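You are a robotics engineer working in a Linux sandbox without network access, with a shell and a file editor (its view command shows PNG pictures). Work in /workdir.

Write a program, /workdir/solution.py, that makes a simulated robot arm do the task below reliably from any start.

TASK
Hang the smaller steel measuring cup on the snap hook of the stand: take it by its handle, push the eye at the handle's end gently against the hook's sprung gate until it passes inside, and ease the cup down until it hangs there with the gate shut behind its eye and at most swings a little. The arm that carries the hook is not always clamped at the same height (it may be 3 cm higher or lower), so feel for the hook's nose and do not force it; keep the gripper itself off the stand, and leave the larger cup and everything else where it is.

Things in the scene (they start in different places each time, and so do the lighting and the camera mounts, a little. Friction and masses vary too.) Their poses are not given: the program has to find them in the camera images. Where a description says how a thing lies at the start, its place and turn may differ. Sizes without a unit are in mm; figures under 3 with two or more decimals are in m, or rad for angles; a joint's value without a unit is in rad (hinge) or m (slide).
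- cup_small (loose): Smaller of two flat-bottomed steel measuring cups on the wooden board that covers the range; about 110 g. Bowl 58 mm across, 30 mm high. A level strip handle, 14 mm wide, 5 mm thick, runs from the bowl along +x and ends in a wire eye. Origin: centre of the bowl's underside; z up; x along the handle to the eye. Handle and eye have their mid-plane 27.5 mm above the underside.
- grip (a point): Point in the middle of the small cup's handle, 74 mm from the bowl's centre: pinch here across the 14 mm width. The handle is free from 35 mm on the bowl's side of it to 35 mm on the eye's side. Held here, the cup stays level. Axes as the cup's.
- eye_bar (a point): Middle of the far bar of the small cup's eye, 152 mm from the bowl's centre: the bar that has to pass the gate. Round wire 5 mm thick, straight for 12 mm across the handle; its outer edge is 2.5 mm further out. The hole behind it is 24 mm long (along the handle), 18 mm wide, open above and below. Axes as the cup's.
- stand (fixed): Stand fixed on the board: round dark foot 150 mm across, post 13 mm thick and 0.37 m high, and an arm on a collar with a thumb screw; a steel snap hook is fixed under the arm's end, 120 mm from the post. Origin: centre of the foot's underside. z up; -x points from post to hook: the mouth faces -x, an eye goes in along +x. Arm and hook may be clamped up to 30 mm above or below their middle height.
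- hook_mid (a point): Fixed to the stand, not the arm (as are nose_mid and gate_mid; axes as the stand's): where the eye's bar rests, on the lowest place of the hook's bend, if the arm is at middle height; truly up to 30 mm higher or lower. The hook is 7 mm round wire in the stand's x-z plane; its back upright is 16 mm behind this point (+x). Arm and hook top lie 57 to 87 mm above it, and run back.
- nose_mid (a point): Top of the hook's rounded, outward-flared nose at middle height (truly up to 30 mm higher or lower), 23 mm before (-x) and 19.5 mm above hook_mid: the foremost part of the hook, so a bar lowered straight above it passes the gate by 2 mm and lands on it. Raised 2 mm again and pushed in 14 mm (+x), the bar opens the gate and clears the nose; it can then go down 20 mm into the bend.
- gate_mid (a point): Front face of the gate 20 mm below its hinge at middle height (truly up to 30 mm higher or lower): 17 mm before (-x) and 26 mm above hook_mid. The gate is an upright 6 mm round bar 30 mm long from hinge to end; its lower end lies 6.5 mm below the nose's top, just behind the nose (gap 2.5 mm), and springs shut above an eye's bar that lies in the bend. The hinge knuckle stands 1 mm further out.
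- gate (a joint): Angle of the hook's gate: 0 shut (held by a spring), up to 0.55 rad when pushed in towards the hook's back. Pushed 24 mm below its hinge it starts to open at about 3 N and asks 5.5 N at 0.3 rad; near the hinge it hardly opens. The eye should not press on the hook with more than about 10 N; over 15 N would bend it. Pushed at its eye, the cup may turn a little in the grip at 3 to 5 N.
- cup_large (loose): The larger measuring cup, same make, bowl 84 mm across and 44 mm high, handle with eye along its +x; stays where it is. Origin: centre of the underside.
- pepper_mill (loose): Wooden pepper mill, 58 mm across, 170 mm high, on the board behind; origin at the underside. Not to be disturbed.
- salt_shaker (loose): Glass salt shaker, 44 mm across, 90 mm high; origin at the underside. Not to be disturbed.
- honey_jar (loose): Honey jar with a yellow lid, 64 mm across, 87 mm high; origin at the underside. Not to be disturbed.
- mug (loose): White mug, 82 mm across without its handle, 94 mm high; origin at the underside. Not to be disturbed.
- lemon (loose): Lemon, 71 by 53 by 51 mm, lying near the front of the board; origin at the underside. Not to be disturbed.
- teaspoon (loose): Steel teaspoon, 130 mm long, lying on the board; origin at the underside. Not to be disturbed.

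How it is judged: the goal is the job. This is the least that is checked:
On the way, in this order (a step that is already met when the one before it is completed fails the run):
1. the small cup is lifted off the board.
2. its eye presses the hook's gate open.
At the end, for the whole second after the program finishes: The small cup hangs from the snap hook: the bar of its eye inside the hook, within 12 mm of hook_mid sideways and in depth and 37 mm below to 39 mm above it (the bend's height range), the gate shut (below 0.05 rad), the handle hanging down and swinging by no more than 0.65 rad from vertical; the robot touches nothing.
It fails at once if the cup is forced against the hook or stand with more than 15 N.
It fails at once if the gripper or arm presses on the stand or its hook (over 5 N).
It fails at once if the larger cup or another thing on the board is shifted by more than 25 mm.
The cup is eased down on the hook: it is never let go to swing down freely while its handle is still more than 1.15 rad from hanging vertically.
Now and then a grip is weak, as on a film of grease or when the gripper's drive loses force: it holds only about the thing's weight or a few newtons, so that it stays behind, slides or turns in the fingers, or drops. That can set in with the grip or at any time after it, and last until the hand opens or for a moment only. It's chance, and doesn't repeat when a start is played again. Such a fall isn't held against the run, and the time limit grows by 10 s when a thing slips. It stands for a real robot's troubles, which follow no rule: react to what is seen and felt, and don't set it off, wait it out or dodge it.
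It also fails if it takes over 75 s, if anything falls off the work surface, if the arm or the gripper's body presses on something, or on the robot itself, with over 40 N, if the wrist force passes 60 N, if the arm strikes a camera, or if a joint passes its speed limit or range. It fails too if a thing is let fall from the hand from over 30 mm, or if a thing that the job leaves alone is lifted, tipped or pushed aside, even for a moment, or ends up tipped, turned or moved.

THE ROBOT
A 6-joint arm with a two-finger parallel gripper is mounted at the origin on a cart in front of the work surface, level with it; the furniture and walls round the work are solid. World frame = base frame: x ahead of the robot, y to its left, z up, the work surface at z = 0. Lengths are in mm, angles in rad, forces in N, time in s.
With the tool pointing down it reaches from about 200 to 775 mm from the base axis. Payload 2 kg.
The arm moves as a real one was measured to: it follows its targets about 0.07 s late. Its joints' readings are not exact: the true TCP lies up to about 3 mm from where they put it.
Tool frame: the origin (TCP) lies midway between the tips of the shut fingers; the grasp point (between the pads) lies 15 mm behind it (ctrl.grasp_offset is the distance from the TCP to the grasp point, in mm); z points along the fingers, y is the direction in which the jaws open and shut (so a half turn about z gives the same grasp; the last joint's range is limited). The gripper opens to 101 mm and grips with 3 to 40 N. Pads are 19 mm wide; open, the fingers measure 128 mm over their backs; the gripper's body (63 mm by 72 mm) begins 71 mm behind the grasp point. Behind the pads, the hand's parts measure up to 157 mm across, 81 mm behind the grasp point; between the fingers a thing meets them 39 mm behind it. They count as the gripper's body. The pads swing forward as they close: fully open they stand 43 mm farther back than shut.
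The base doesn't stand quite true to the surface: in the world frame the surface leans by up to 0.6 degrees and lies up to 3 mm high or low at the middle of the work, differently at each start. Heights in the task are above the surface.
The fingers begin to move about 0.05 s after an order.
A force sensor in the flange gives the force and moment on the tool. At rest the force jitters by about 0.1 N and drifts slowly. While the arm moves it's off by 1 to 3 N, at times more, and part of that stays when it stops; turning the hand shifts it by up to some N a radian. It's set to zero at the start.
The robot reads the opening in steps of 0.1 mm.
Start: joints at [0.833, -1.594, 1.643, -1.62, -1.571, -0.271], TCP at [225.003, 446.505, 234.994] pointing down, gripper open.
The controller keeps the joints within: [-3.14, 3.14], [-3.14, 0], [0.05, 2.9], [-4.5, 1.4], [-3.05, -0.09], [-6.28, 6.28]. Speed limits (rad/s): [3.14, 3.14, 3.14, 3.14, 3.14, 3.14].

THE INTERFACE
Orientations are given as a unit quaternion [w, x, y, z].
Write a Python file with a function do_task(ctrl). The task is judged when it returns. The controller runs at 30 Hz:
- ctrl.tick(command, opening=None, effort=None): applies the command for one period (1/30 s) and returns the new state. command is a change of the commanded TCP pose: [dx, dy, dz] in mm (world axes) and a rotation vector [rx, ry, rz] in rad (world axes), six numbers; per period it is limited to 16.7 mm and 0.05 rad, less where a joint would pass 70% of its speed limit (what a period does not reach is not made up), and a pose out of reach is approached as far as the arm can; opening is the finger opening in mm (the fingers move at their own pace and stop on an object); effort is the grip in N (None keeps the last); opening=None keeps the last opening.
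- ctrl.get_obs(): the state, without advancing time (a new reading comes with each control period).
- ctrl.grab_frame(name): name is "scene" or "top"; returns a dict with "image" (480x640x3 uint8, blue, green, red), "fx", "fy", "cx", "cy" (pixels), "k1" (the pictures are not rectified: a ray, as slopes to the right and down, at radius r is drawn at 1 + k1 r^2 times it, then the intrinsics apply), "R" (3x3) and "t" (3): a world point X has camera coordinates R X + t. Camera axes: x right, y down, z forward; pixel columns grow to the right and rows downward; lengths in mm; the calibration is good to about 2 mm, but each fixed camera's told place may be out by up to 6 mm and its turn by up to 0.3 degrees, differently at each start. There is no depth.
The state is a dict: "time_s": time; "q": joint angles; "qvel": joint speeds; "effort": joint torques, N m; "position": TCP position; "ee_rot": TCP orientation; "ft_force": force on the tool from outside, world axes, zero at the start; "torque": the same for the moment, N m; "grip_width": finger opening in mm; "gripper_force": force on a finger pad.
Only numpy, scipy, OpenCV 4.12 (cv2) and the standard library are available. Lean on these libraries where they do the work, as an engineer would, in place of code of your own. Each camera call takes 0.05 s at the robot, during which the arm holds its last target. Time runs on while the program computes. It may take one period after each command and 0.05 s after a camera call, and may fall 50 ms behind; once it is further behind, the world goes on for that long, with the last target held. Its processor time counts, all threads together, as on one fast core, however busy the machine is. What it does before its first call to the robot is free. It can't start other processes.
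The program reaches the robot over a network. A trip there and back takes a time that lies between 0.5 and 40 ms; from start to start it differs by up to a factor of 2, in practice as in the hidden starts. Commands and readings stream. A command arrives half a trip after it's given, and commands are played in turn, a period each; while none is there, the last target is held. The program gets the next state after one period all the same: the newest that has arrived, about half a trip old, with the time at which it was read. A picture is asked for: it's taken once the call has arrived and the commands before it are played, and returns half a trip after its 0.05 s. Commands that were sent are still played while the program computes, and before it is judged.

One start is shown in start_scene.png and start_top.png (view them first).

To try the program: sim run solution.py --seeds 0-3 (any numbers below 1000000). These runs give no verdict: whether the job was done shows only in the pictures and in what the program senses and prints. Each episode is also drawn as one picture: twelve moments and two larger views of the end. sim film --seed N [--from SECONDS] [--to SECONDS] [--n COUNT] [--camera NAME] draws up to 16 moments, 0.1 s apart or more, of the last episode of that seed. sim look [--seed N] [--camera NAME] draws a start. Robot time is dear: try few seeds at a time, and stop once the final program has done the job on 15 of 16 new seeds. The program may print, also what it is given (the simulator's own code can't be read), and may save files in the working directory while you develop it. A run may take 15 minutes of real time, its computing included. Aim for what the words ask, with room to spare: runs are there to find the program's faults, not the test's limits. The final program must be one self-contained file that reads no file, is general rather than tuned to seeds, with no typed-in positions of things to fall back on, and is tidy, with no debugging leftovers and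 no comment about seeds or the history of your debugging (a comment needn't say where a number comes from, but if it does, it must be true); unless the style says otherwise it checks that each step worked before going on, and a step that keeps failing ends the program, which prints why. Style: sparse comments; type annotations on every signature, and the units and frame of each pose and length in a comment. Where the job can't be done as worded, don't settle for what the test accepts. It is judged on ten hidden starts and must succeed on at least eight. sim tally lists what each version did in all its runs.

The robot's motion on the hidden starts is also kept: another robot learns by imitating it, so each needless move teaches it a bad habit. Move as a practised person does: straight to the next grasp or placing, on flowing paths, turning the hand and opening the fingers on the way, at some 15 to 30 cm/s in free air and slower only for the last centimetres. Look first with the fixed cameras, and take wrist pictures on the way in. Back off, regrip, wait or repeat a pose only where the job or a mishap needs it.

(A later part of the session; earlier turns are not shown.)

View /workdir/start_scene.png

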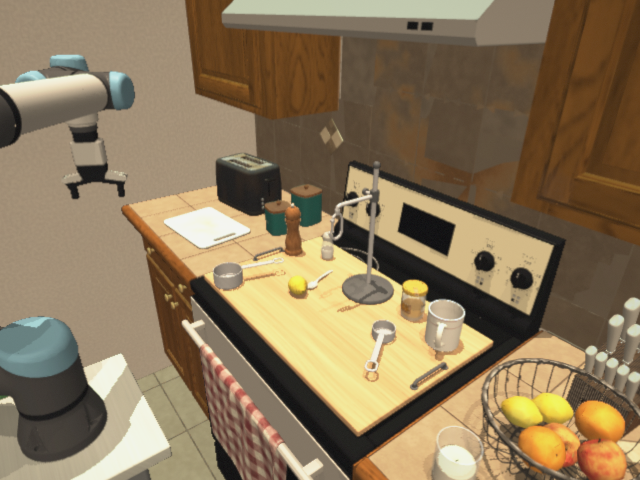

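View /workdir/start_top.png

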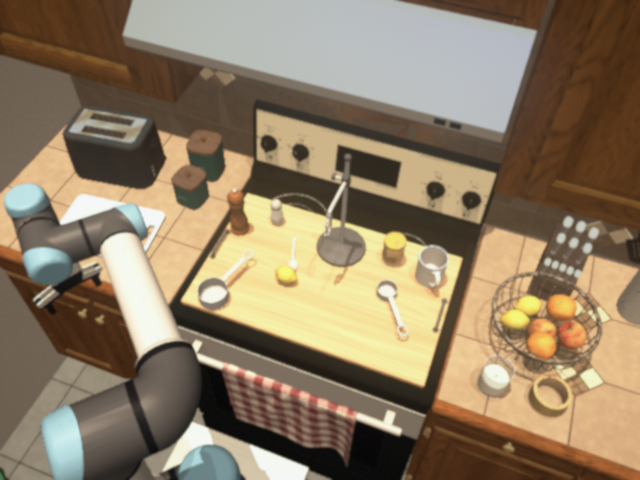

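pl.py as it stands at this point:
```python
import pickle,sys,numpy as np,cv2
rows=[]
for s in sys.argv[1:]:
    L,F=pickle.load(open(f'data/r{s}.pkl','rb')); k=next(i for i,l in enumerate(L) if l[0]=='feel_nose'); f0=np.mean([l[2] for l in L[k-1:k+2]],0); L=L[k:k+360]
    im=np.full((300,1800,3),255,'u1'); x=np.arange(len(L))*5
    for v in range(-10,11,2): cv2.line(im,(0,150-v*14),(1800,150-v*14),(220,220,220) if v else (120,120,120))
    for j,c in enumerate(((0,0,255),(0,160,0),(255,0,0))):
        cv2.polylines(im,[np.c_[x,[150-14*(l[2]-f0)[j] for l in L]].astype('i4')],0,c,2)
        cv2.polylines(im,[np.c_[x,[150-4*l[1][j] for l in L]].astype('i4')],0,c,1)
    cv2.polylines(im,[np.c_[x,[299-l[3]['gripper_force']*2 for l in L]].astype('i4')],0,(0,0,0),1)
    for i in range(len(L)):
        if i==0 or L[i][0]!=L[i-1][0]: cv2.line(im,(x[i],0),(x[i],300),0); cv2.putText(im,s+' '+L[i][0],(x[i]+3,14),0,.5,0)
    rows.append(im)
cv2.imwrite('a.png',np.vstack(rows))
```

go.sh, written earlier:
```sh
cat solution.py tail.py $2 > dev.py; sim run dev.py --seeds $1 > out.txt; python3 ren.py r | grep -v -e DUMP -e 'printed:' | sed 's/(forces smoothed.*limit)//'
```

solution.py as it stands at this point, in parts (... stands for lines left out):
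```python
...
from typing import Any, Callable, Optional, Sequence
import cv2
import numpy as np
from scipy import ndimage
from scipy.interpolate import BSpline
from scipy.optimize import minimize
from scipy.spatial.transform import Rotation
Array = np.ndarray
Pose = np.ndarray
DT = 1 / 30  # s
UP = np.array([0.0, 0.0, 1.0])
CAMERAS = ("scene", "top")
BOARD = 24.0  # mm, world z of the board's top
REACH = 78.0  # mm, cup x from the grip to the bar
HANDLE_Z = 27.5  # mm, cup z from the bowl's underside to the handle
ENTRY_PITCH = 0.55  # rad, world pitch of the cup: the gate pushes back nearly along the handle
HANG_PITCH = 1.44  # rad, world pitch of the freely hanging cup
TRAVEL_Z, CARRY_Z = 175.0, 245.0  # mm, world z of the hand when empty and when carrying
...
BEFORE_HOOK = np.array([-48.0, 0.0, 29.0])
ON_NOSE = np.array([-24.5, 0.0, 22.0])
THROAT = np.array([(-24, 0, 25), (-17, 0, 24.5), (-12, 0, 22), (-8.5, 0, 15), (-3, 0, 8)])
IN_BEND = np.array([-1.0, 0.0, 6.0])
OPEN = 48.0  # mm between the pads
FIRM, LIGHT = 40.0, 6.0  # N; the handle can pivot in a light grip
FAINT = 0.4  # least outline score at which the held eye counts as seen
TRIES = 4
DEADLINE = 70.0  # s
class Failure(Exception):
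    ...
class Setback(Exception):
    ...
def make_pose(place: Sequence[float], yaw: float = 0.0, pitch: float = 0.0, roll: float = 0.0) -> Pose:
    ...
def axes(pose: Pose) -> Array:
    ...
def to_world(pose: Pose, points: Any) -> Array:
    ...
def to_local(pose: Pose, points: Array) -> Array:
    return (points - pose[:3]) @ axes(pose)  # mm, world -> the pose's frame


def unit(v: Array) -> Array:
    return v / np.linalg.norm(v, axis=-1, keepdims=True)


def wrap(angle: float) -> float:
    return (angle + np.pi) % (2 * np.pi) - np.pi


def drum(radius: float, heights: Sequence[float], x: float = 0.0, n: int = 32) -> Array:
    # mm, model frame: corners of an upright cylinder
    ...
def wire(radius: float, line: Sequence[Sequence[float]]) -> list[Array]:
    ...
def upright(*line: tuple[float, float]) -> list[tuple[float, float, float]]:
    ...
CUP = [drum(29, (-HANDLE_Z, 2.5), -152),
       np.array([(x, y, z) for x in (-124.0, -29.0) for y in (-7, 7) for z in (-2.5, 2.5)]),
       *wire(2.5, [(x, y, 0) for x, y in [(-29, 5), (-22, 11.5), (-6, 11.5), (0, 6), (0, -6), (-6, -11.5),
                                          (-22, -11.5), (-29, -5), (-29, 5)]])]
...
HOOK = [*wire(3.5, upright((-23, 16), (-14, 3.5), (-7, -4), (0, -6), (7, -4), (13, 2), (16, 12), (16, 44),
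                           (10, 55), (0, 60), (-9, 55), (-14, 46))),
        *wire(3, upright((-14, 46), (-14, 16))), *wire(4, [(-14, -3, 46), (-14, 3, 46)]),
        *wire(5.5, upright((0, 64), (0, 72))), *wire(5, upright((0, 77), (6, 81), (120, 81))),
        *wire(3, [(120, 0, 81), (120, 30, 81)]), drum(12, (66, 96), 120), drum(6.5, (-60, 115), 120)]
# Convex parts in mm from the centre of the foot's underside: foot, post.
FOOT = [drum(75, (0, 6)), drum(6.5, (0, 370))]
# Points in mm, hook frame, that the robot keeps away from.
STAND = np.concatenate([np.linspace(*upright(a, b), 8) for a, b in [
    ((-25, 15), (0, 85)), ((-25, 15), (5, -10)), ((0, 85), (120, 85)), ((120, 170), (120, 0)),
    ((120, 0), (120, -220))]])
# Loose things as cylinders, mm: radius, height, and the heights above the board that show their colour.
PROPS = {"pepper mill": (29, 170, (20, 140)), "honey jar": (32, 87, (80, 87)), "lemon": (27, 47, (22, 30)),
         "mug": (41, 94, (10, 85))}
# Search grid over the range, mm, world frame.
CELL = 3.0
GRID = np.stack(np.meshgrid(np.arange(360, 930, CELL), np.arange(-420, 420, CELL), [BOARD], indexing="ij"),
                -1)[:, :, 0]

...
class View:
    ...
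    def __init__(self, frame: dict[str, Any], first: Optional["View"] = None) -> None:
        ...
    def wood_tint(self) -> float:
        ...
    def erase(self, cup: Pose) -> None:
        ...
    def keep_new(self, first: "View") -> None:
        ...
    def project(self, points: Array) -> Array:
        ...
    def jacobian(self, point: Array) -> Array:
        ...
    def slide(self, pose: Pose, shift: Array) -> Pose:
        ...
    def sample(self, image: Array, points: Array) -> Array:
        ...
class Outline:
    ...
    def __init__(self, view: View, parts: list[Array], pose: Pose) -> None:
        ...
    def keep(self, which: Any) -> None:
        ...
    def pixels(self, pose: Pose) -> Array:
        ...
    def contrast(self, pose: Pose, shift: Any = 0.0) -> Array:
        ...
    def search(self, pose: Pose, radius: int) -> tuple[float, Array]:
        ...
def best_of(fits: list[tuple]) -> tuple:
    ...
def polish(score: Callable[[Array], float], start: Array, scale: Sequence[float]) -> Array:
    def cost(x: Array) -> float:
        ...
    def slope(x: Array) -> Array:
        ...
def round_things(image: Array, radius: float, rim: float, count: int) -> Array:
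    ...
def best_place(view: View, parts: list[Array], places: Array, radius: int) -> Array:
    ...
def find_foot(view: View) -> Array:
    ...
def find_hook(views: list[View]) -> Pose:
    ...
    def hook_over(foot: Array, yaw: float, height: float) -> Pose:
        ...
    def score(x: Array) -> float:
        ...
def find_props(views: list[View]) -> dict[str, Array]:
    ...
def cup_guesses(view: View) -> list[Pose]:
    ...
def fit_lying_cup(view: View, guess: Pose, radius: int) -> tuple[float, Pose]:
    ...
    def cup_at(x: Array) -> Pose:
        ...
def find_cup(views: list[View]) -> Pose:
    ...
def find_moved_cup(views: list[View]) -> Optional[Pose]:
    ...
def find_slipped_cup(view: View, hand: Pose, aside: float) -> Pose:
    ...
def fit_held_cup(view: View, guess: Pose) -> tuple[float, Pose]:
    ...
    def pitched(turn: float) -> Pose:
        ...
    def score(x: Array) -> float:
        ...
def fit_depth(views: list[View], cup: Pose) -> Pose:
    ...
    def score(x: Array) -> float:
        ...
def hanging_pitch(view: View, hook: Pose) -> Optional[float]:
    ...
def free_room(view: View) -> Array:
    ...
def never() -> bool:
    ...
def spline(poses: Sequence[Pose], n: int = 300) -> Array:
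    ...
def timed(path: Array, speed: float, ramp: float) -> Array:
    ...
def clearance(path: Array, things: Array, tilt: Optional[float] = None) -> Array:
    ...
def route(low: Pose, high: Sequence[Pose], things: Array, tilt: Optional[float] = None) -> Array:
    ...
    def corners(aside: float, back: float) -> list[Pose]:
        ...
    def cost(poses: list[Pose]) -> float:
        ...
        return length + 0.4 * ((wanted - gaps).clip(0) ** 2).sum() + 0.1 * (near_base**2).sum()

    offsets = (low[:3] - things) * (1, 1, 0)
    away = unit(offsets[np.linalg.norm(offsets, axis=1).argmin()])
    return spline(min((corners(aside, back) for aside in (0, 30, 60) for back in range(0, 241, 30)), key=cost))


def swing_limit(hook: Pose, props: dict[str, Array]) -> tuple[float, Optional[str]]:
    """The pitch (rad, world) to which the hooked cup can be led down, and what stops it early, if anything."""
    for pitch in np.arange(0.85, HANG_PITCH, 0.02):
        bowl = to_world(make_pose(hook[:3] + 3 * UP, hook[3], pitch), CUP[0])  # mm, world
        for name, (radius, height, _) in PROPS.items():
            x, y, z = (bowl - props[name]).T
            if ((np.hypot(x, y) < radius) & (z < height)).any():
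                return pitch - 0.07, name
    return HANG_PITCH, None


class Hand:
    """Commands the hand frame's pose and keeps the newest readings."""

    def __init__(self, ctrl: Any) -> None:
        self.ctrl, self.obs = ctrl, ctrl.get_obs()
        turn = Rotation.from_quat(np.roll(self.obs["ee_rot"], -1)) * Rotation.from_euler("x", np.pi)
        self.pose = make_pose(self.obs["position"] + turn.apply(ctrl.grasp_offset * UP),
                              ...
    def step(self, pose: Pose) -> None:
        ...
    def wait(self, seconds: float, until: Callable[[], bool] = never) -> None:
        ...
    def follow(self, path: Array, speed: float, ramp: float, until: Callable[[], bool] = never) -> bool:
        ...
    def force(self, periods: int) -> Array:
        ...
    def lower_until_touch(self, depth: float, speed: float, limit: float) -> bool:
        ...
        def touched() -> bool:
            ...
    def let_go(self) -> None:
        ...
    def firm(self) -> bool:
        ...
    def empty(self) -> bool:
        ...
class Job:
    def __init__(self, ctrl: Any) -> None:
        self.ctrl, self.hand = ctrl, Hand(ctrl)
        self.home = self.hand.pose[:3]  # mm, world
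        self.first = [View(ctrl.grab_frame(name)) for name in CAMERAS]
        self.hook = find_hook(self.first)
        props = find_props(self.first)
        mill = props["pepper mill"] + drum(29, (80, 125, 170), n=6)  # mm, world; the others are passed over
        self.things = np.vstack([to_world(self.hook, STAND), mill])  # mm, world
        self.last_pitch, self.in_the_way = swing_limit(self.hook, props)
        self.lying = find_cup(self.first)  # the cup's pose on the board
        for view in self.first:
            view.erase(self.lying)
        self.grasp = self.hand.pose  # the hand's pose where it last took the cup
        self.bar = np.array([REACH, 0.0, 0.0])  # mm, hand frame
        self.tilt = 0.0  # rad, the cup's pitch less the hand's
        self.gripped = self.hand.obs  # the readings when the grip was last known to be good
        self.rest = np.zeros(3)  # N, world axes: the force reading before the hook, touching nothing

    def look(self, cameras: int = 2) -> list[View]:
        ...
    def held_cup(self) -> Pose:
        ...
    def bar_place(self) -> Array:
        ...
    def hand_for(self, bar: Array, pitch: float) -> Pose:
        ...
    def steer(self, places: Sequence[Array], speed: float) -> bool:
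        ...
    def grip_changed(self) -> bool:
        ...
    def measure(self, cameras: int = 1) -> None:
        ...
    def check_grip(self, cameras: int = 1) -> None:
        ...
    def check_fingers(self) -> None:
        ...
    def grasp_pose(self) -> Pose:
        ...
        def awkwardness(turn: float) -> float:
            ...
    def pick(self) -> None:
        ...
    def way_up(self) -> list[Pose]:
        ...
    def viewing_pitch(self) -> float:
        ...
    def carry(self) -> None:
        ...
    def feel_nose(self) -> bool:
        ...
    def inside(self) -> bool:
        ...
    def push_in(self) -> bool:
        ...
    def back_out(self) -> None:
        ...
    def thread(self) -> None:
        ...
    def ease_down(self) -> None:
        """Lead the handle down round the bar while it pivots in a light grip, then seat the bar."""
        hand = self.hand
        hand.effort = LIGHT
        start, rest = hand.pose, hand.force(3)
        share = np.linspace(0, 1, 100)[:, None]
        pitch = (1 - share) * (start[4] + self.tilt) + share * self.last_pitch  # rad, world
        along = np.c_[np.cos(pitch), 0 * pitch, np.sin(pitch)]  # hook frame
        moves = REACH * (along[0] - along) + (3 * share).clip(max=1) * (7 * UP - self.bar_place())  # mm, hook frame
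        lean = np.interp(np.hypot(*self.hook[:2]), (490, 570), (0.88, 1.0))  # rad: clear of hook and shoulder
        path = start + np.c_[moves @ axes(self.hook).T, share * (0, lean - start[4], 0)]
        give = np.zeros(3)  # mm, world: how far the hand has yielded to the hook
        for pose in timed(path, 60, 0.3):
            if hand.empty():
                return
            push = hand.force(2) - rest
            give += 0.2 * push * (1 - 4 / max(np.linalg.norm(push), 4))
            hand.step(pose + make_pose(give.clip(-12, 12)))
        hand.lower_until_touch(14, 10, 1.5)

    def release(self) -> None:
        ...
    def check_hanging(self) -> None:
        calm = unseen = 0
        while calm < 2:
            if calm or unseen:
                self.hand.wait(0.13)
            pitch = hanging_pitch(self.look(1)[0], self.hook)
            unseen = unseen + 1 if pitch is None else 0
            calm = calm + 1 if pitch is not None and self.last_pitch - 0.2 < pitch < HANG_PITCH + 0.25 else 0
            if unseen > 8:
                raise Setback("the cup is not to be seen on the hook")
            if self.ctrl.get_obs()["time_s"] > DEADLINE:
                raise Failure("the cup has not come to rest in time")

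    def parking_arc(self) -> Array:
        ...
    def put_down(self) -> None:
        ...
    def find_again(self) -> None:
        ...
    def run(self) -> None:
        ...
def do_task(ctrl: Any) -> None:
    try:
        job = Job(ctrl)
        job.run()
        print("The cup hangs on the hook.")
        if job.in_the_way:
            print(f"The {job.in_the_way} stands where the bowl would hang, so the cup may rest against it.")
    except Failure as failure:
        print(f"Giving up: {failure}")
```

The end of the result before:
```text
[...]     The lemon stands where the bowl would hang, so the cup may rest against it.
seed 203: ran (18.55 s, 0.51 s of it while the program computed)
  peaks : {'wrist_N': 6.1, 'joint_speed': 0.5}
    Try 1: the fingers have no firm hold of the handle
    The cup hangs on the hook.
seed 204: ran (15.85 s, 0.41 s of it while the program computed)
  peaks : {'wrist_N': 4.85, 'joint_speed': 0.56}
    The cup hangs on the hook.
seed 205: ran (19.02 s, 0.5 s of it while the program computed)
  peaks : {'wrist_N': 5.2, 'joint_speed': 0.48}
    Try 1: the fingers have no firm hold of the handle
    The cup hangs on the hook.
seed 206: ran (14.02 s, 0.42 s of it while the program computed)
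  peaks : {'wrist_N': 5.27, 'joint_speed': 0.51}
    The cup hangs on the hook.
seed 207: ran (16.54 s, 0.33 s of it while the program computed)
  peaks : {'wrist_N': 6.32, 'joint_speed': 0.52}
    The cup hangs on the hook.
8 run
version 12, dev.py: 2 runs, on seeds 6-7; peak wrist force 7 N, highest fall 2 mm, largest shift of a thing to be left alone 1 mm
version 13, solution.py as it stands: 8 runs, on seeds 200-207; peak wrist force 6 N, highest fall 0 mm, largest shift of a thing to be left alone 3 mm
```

```bash
cd /workdir; sim film --seed 202 --from 10.5 --to 16.5 --n 16; python3 - <<'E'
import pickle,glob
from solution import *
np.set_printoptions(precision=2,suppress=True)
a=cv2.imread(glob.glob('pics/part_*_202.png')[0]); t=[a[225*i+80:225*i+180,300*j+105:300*j+185] for i in range(4) for j in range(4)]
A=cv2.resize(np.vstack([np.hstack(t[:8]),np.hstack(t[8:])]),None,fx=3,fy=3,interpolation=cv2.INTER_CUBIC); T=[]
for s,k in ((6,0),(7,-2)):
    L,F=pickle.load(open(f'data/r{s}.pkl','rb')); V=[View(f[2]) for f in F[:2]]; h=find_hook(V); c=find_cup(V); [v.erase(c) for v in V]
    i=[i for i,f in enumerate(F) if f[0]=='measure' and f[1]=='scene'][k]
    v=View(F[i][2],V[0]); v.keep_new(V[0]); sc,c=fit_held_cup(v,F[i][3]); print(c-F[i][3],F[i][3])
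    O=Outline(v,CUP,F[i][3]); print(np.array([O.search(F[i][3]+make_pose((0,0,0),0,t),7)[0] for t in np.arange(-.12,.2,.03)]))
    u=Outline(v,CUP,c).pixels(c); o=(v.project(c[:3])-(65,8)).astype(int)
    for I in (v.image,cv2.cvtColor(v.steel.clip(0,255),8)):
        im=cv2.resize(I[o[1]:o[1]+80,o[0]:o[0]+80].astype('u1'),None,fx=6,fy=6,interpolation=cv2.INTER_CUBIC)
        for p in ((u-o+.5)*6).astype(int): cv2.circle(im,tuple(p),1,(0,0,255),-1)
        T.append(im)
cv2.imwrite('a.png',np.vstack([A,np.hstack(T)]))
E
```

View /workdir/a.png

```text
picture: /workdir/pics/part_6_202.png
[-7.37  0.5   2.63  0.    0.08  0.  ] [555.41 -75.54 313.    -0.07   0.55   0.  ]
[0.63 0.66 0.76 0.88 1.01 1.2  1.33 1.35 1.19 1.02 0.87]
[-2.51  0.36  3.41  0.    0.11  0.  ] [570.92  83.62 269.     6.14   0.55   0.  ]
[0.29 0.34 0.37 0.45 0.59 0.72 0.79 0.87 0.9  0.77 0.64]
```

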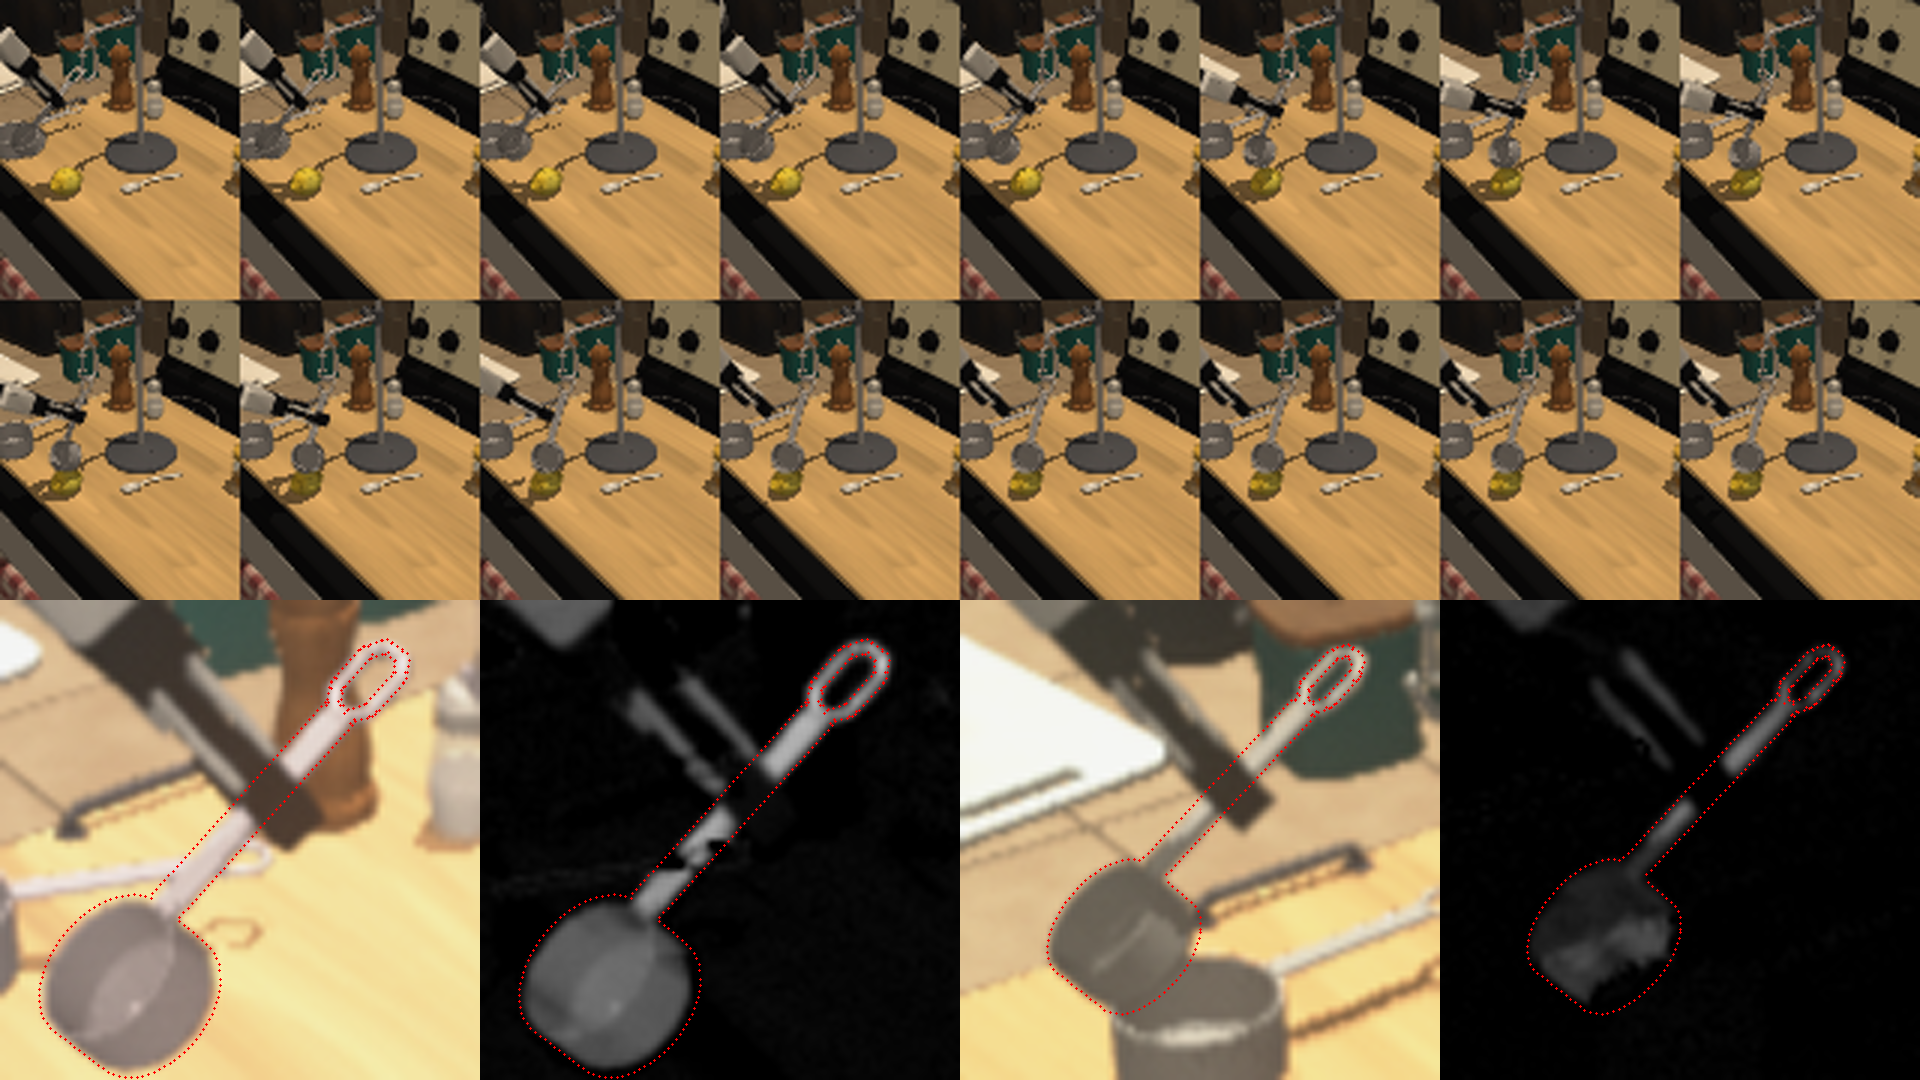

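```bash
cd /workdir; sim run solution.py --seeds 208-215 | sed 's/(forces smoothed.*limit)//' | grep -v -e printed: -e drawn; sim tally | tail -1; python3 - <<'E'
import cv2,glob,numpy as np
T=[]
for s in range(200,216):
    a=cv2.imread(sorted(glob.glob(f'pics/film_*_{s}.png'))[-1])[800:1050,790:1070]; a=cv2.resize(a,None,fx=1.7,fy=1.7,interpolation=cv2.INTER_CUBIC); a=cv2.convertScaleAbs(a,alpha=1.2); cv2.putText(a,str(s),(5,22),0,.7,(0,255,255),2); T.append(a)
cv2.imwrite('a.png',np.vstack([np.hstack(T[i:i+4]) for i in range(0,16,4)]))
E
```

View /workdir/a.png

```text
seed 208: ran (15.39 s, 0.42 s of it while the program computed)
  peaks : {'wrist_N': 6.03, 'joint_speed': 0.51}
    The cup hangs on the hook.
seed 209: ran (16.63 s, 0.46 s of it while the program computed)
  peaks : {'wrist_N': 5.46, 'joint_speed': 0.5}
    The cup hangs on the hook.
seed 210: ran (15.63 s, 0.43 s of it while the program computed)
  peaks : {'wrist_N': 5.71, 'joint_speed': 0.62}
    The cup hangs on the hook.
    The lemon stands where the bowl would hang, so the cup may rest against it.
seed 211: ran (16.16 s, 0.54 s of it while the program computed)
  peaks : {'wrist_N': 5.34, 'joint_speed': 0.53}
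    The cup hangs on the hook.
seed 212: ran (13.82 s, 0.45 s of it while the program computed)
  peaks : {'wrist_N': 5.98, 'joint_speed': 0.56}
    The cup hangs on the hook.
    The lemon stands where the bowl would hang, so the cup may rest against it.
seed 213: ran (15.26 s, 0.42 s of it while the program computed)
  peaks : {'wrist_N': 5.93, 'joint_speed': 0.55}
    The cup hangs on the hook.
seed 214: ran (15.85 s, 0.47 s of it while the program computed)
  peaks : {'wrist_N': 5.15, 'joint_speed': 0.6}
    The cup hangs on the hook.
seed 215: ran (14.89 s, 0.55 s of it while the program computed)
  peaks : {'wrist_N': 4.98, 'joint_speed': 0.48}
    The cup hangs on the hook.
8 run
version 13, solution.py as it stands: 16 runs, on seeds 200-215; peak wrist force 6 N, highest fall 1 mm, largest shift of a thing to be left alone 3 mm
```

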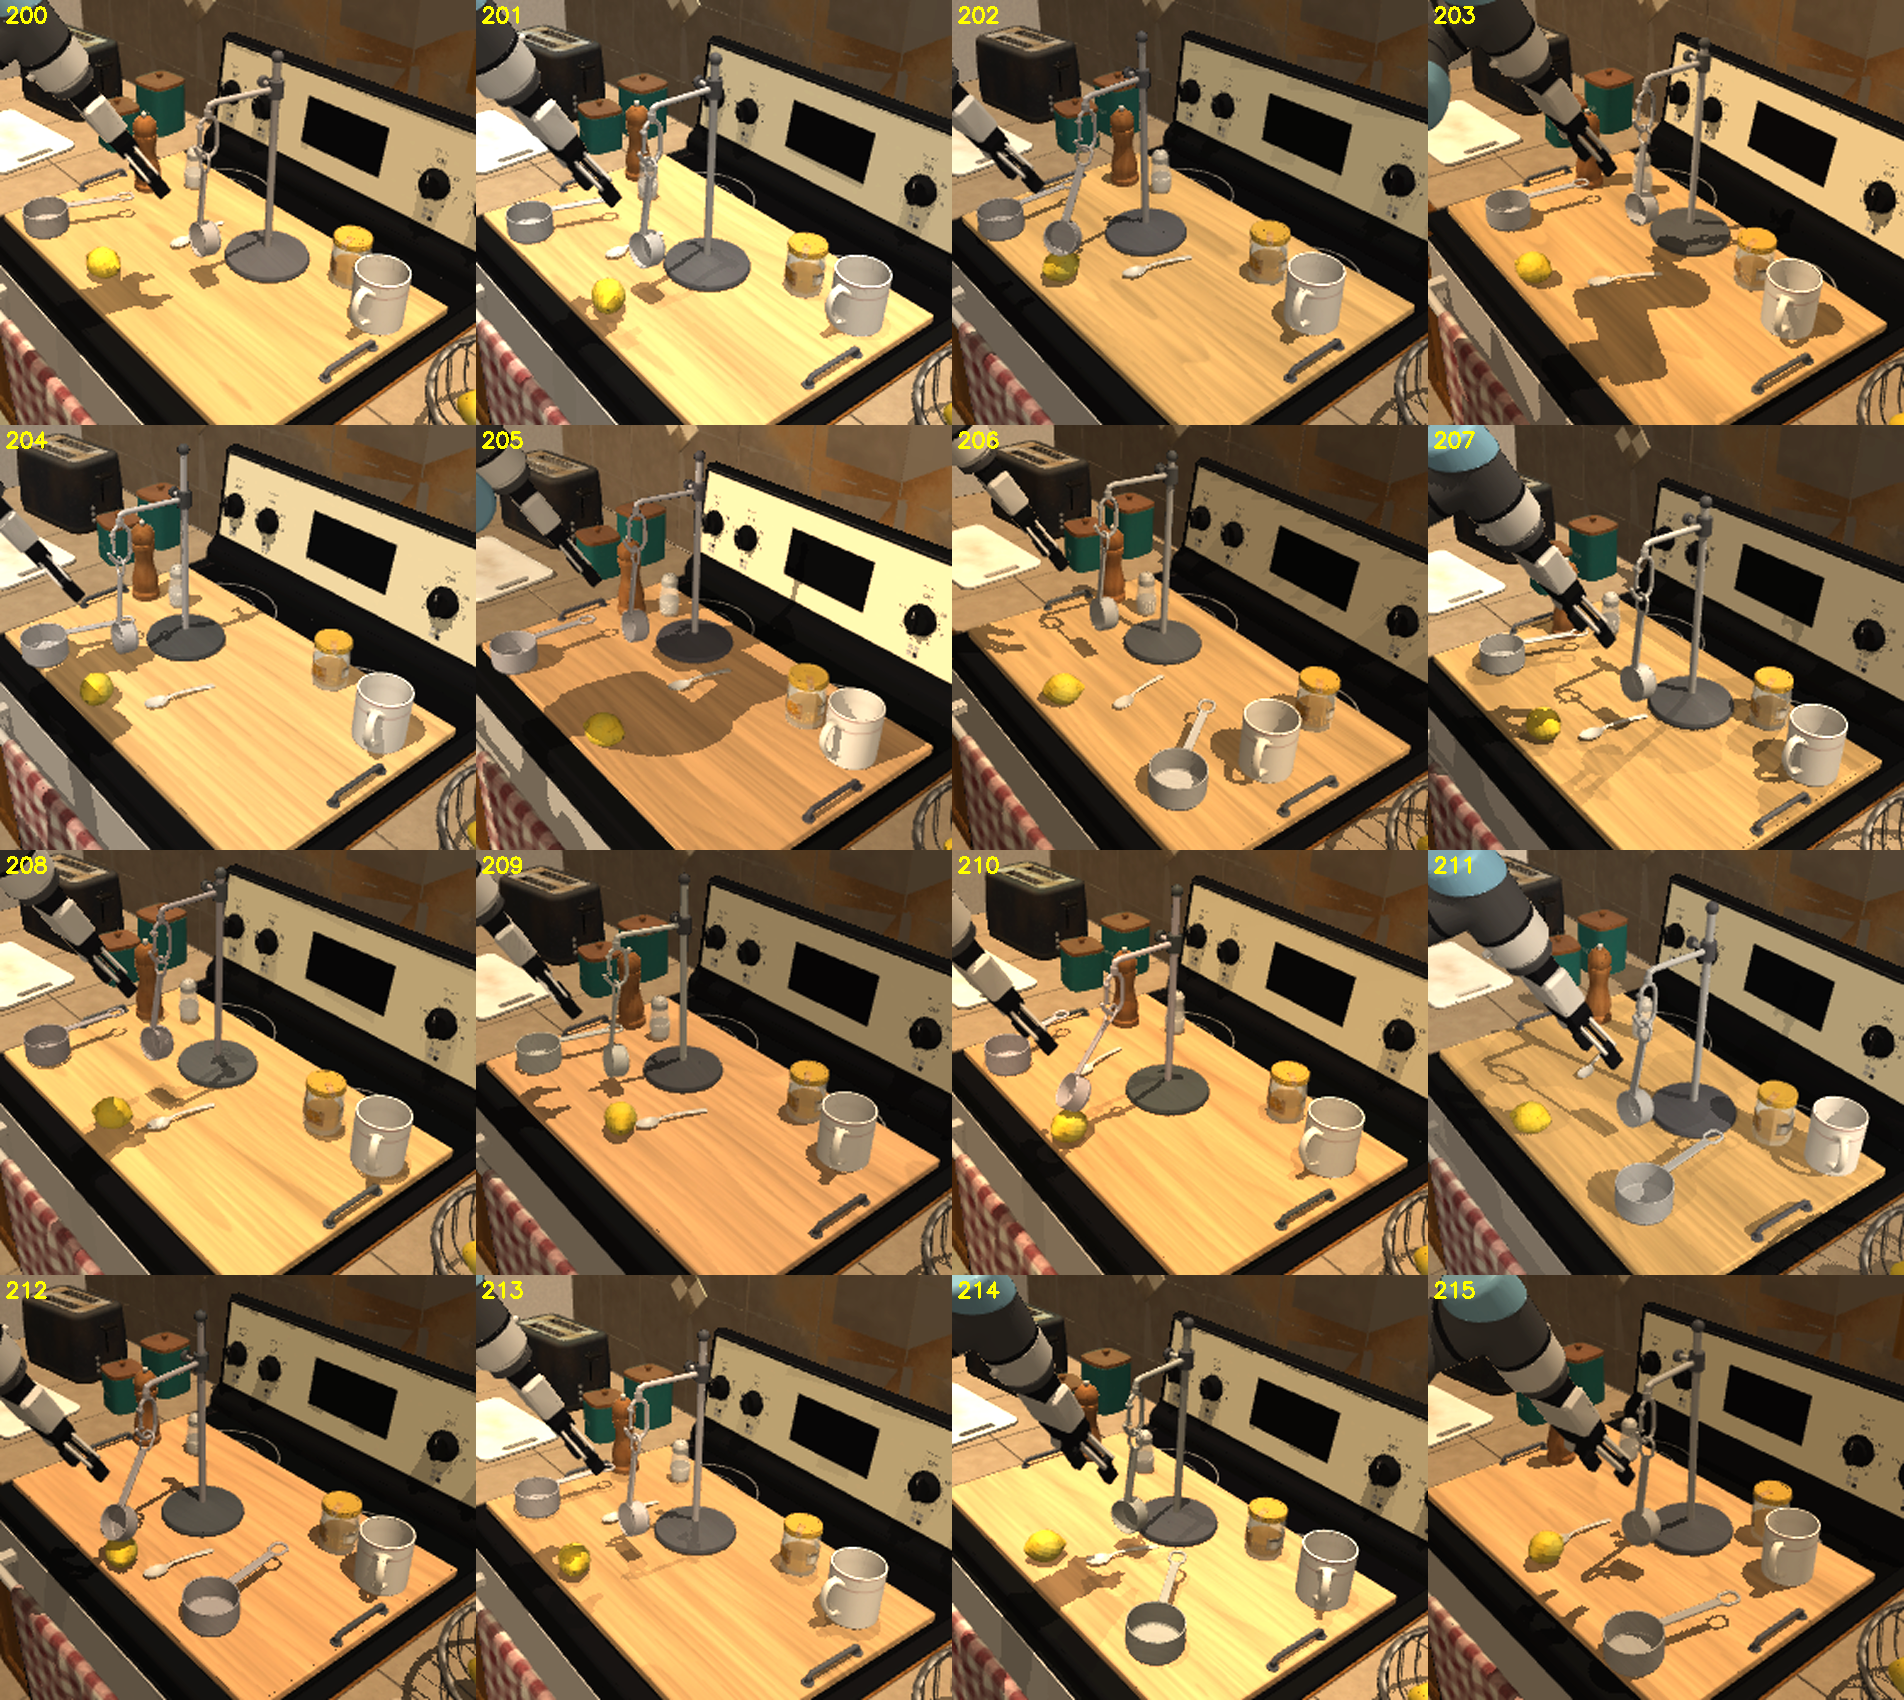

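```bash
cd /workdir; cp solution.py v13.py; python3 - <<'E'
s=open('solution.py').read()
def rep(a,b,n=1):
    global s
    assert s.count(a)==n,(a,s.count(a))
    s=s.replace(a,b)
a=s.index('def swing_limit');b=s.index('class Hand:')
s=s[:a]+'''def swayed(poses: Array, hook: Pose, sway: Array) -> Array:
    """The poses, each swung sideways by its sway (rad) about the hook's x axis through the bottom of the bend."""
    turn = Rotation.from_rotvec(sway[:, None] * axes(hook)[:, 0])
    pivot = hook[:3] - 4 * UP  # mm, world
    angles = (turn * Rotation.from_matrix(axes(poses))).as_euler("ZYX") * (1, -1, 1)
    return np.c_[pivot + turn.apply(poses[:, :3] - pivot), poses[:, 3:] + wrap(angles - poses[:, 3:])]


def plan_swing(hook: Pose, pitch: float, props: dict[str, Array]) -> Array:
    """Rows of pitch and sway (rad, hook frame) that lead the bowl round the props, as far down as there is room."""
    plans = []
    for sway in np.linspace(-0.5, 0.5, 11):
        for early, late in ((0.8, 1.3), (1.0, 1.5)):
            swing = spline(np.array([(pitch, 0), (max(pitch, early), sway), (late, sway), (HANG_PITCH, 0)]), 60)
            cups = swayed(np.array([make_pose(hook[:3] + 3 * UP, hook[3], p) for p in swing[:, 0]]), hook, swing[:, 1])
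            bowl = CUP[0][::2] @ axes(cups).swapaxes(1, 2) + cups[:, None, :3]  # mm, world
            gaps = np.full(len(swing), np.inf)  # mm
            for name, (radius, height, _) in PROPS.items():
                x, y, z = (bowl - props[name]).T
                gaps = np.minimum(gaps, np.hypot((np.hypot(x, y) - radius).clip(0), (z - height).clip(0)).min(0))
            free = max(2, (np.minimum.accumulate(gaps) > 3).sum())
            short = np.linalg.norm(swing[free - 1] - swing[-1])  # rad
            plans.append((-100 * short - 4 * abs(sway) - late - ((12 - gaps[:free]).clip(0) ** 2).mean(), swing[:free]))
    return best_of(plans)[1]


'''+s[b:]
rep("def wrap(angle: float) -> float:","def wrap(angle: float | Array) -> float | Array:")
rep('"lemon": (27, 47,','"lemon": (31, 51,')
rep("        props = find_props(self.first)\n        mill = props[","        self.props = find_props(self.first)\n        mill = self.props[")
rep("        self.last_pitch, self.in_the_way = swing_limit(self.hook, props)\n","")
rep("        self.rest = np.zeros(3)","        self.short = 0.0  # rad by which something in the way keeps the cup from its free hang\n        self.rest = np.zeros(3)")
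rep('''        share = np.linspace(0, 1, 100)[:, None]
        pitch = (1 - share) * (start[4] + self.tilt) + share * self.last_pitch  # rad, world
''','''        pitch, sway = plan_swing(self.hook, start[4] + self.tilt, self.props).T
        self.short = np.hypot(pitch[-1] - HANG_PITCH, sway[-1])
        share = np.linspace(0, 1, len(pitch))[:, None]
''')
rep("timed(path, 60, 0.3)","timed(swayed(path, self.hook, sway), 60, 0.3)")
rep("self.last_pitch - 0.2 < pitch < HANG_PITCH + 0.25","abs(pitch - HANG_PITCH) < 0.22 + self.short")
rep('''        if job.in_the_way:
            print(f"The {job.in_the_way} stands''','''        if job.short > 0.01:
            print("Something stands''')
open('solution.py','w').write(s)
open('tail.py','a').write("_wrap('plan_swing',lambda r,h,p,P:'%s sway %.2f %s'%(r[-1],r[abs(r[:,1]).argmax(),1],{k:to_local(h,v).round() for k,v in P.items() if np.hypot(*(v-h[:3])[:2])<130}))\n")
E
python3 -m pyflakes solution.py; awk 'length>120' solution.py; for s in 202 210 212 108; do sh go.sh $s | grep -v -e fit_ -e drawn; done; sim tally | tail -2; python3 pl.py 202 210 212 108; python3 - <<'E'
import cv2,glob,numpy as np,os
T=[]
for s in (202,210,212,108):
    a=cv2.imread(max(glob.glob(f'pics/film_*_{s}.png'),key=os.path.getmtime)); T.append(cv2.resize(np.hstack([a[825:1025,800:1040],a[825:1025,180:420]]),None,fx=1.5,fy=1.5,interpolation=cv2.INTER_CUBIC))
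cv2.imwrite('a.png',np.hstack([cv2.imread('a.png')[:,:1150],np.vstack(T)]))
E
```

View /workdir/a.png

```text
seed 202: ran (17.36 s, 0.42 s of it while the program computed)
  peaks : {'wrist_N': 5.51, 'joint_speed': 0.57}
    nose True 4.0 hook [557.06  48.26 238.     0.1 ]
    plan_swing [1.44 0.  ] sway 0.37 {'lemon': array([ -75.,   -2., -214.])}
    hanging_pitch 1.43
    hanging_pitch 1.5
    The cup hangs on the hook.
1 run

seed 210: ran (16.72 s, 0.42 s of it while the program computed)
  peaks : {'wrist_N': 5.71, 'joint_speed': 0.6}
    nose True -0.2 hook [561.21  -5.78 224.     0.05]
    plan_swing [1.44 0.  ] sway 0.37 {'lemon': array([ -94.,  -11., -200.])}
    hanging_pitch 1.43
    hanging_pitch 1.43
    The cup hangs on the hook.
1 run

seed 212: ran (14.88 s, 0.45 s of it while the program computed)
  peaks : {'wrist_N': 5.98, 'joint_speed': 0.57}
    nose True -0.2 hook [547.96  -0.66 234.     0.14]
    plan_swing [1.44 0.  ] sway 0.37 {'lemon': array([ -72.,   -1., -210.])}
    hanging_pitch 1.36
    hanging_pitch 1.5
    The cup hangs on the hook.
1 run

seed 108: ran (14.29 s, 0.38 s of it while the program computed)
  peaks : {'wrist_N': 5.94, 'joint_speed': 0.41}
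    nose True 0.1 hook [643.53 -80.65 238.    -0.08]
    plan_swing [ 1.4  -0.26] sway -0.37 {'honey jar': array([ -19.,   28., -214.])}
    hanging_pitch 1.64
    hanging_pitch 1.64
    The cup hangs on the hook.
    Something stands where the bowl would hang, so the cup may rest against it.
1 run

version 14, dev.py: 4 runs, on seeds 108,202,210,212; peak wrist force 6 N, highest fall 1 mm, largest shift of a thing to be left alone 3 mm
The program as it stands hasn't run.
```

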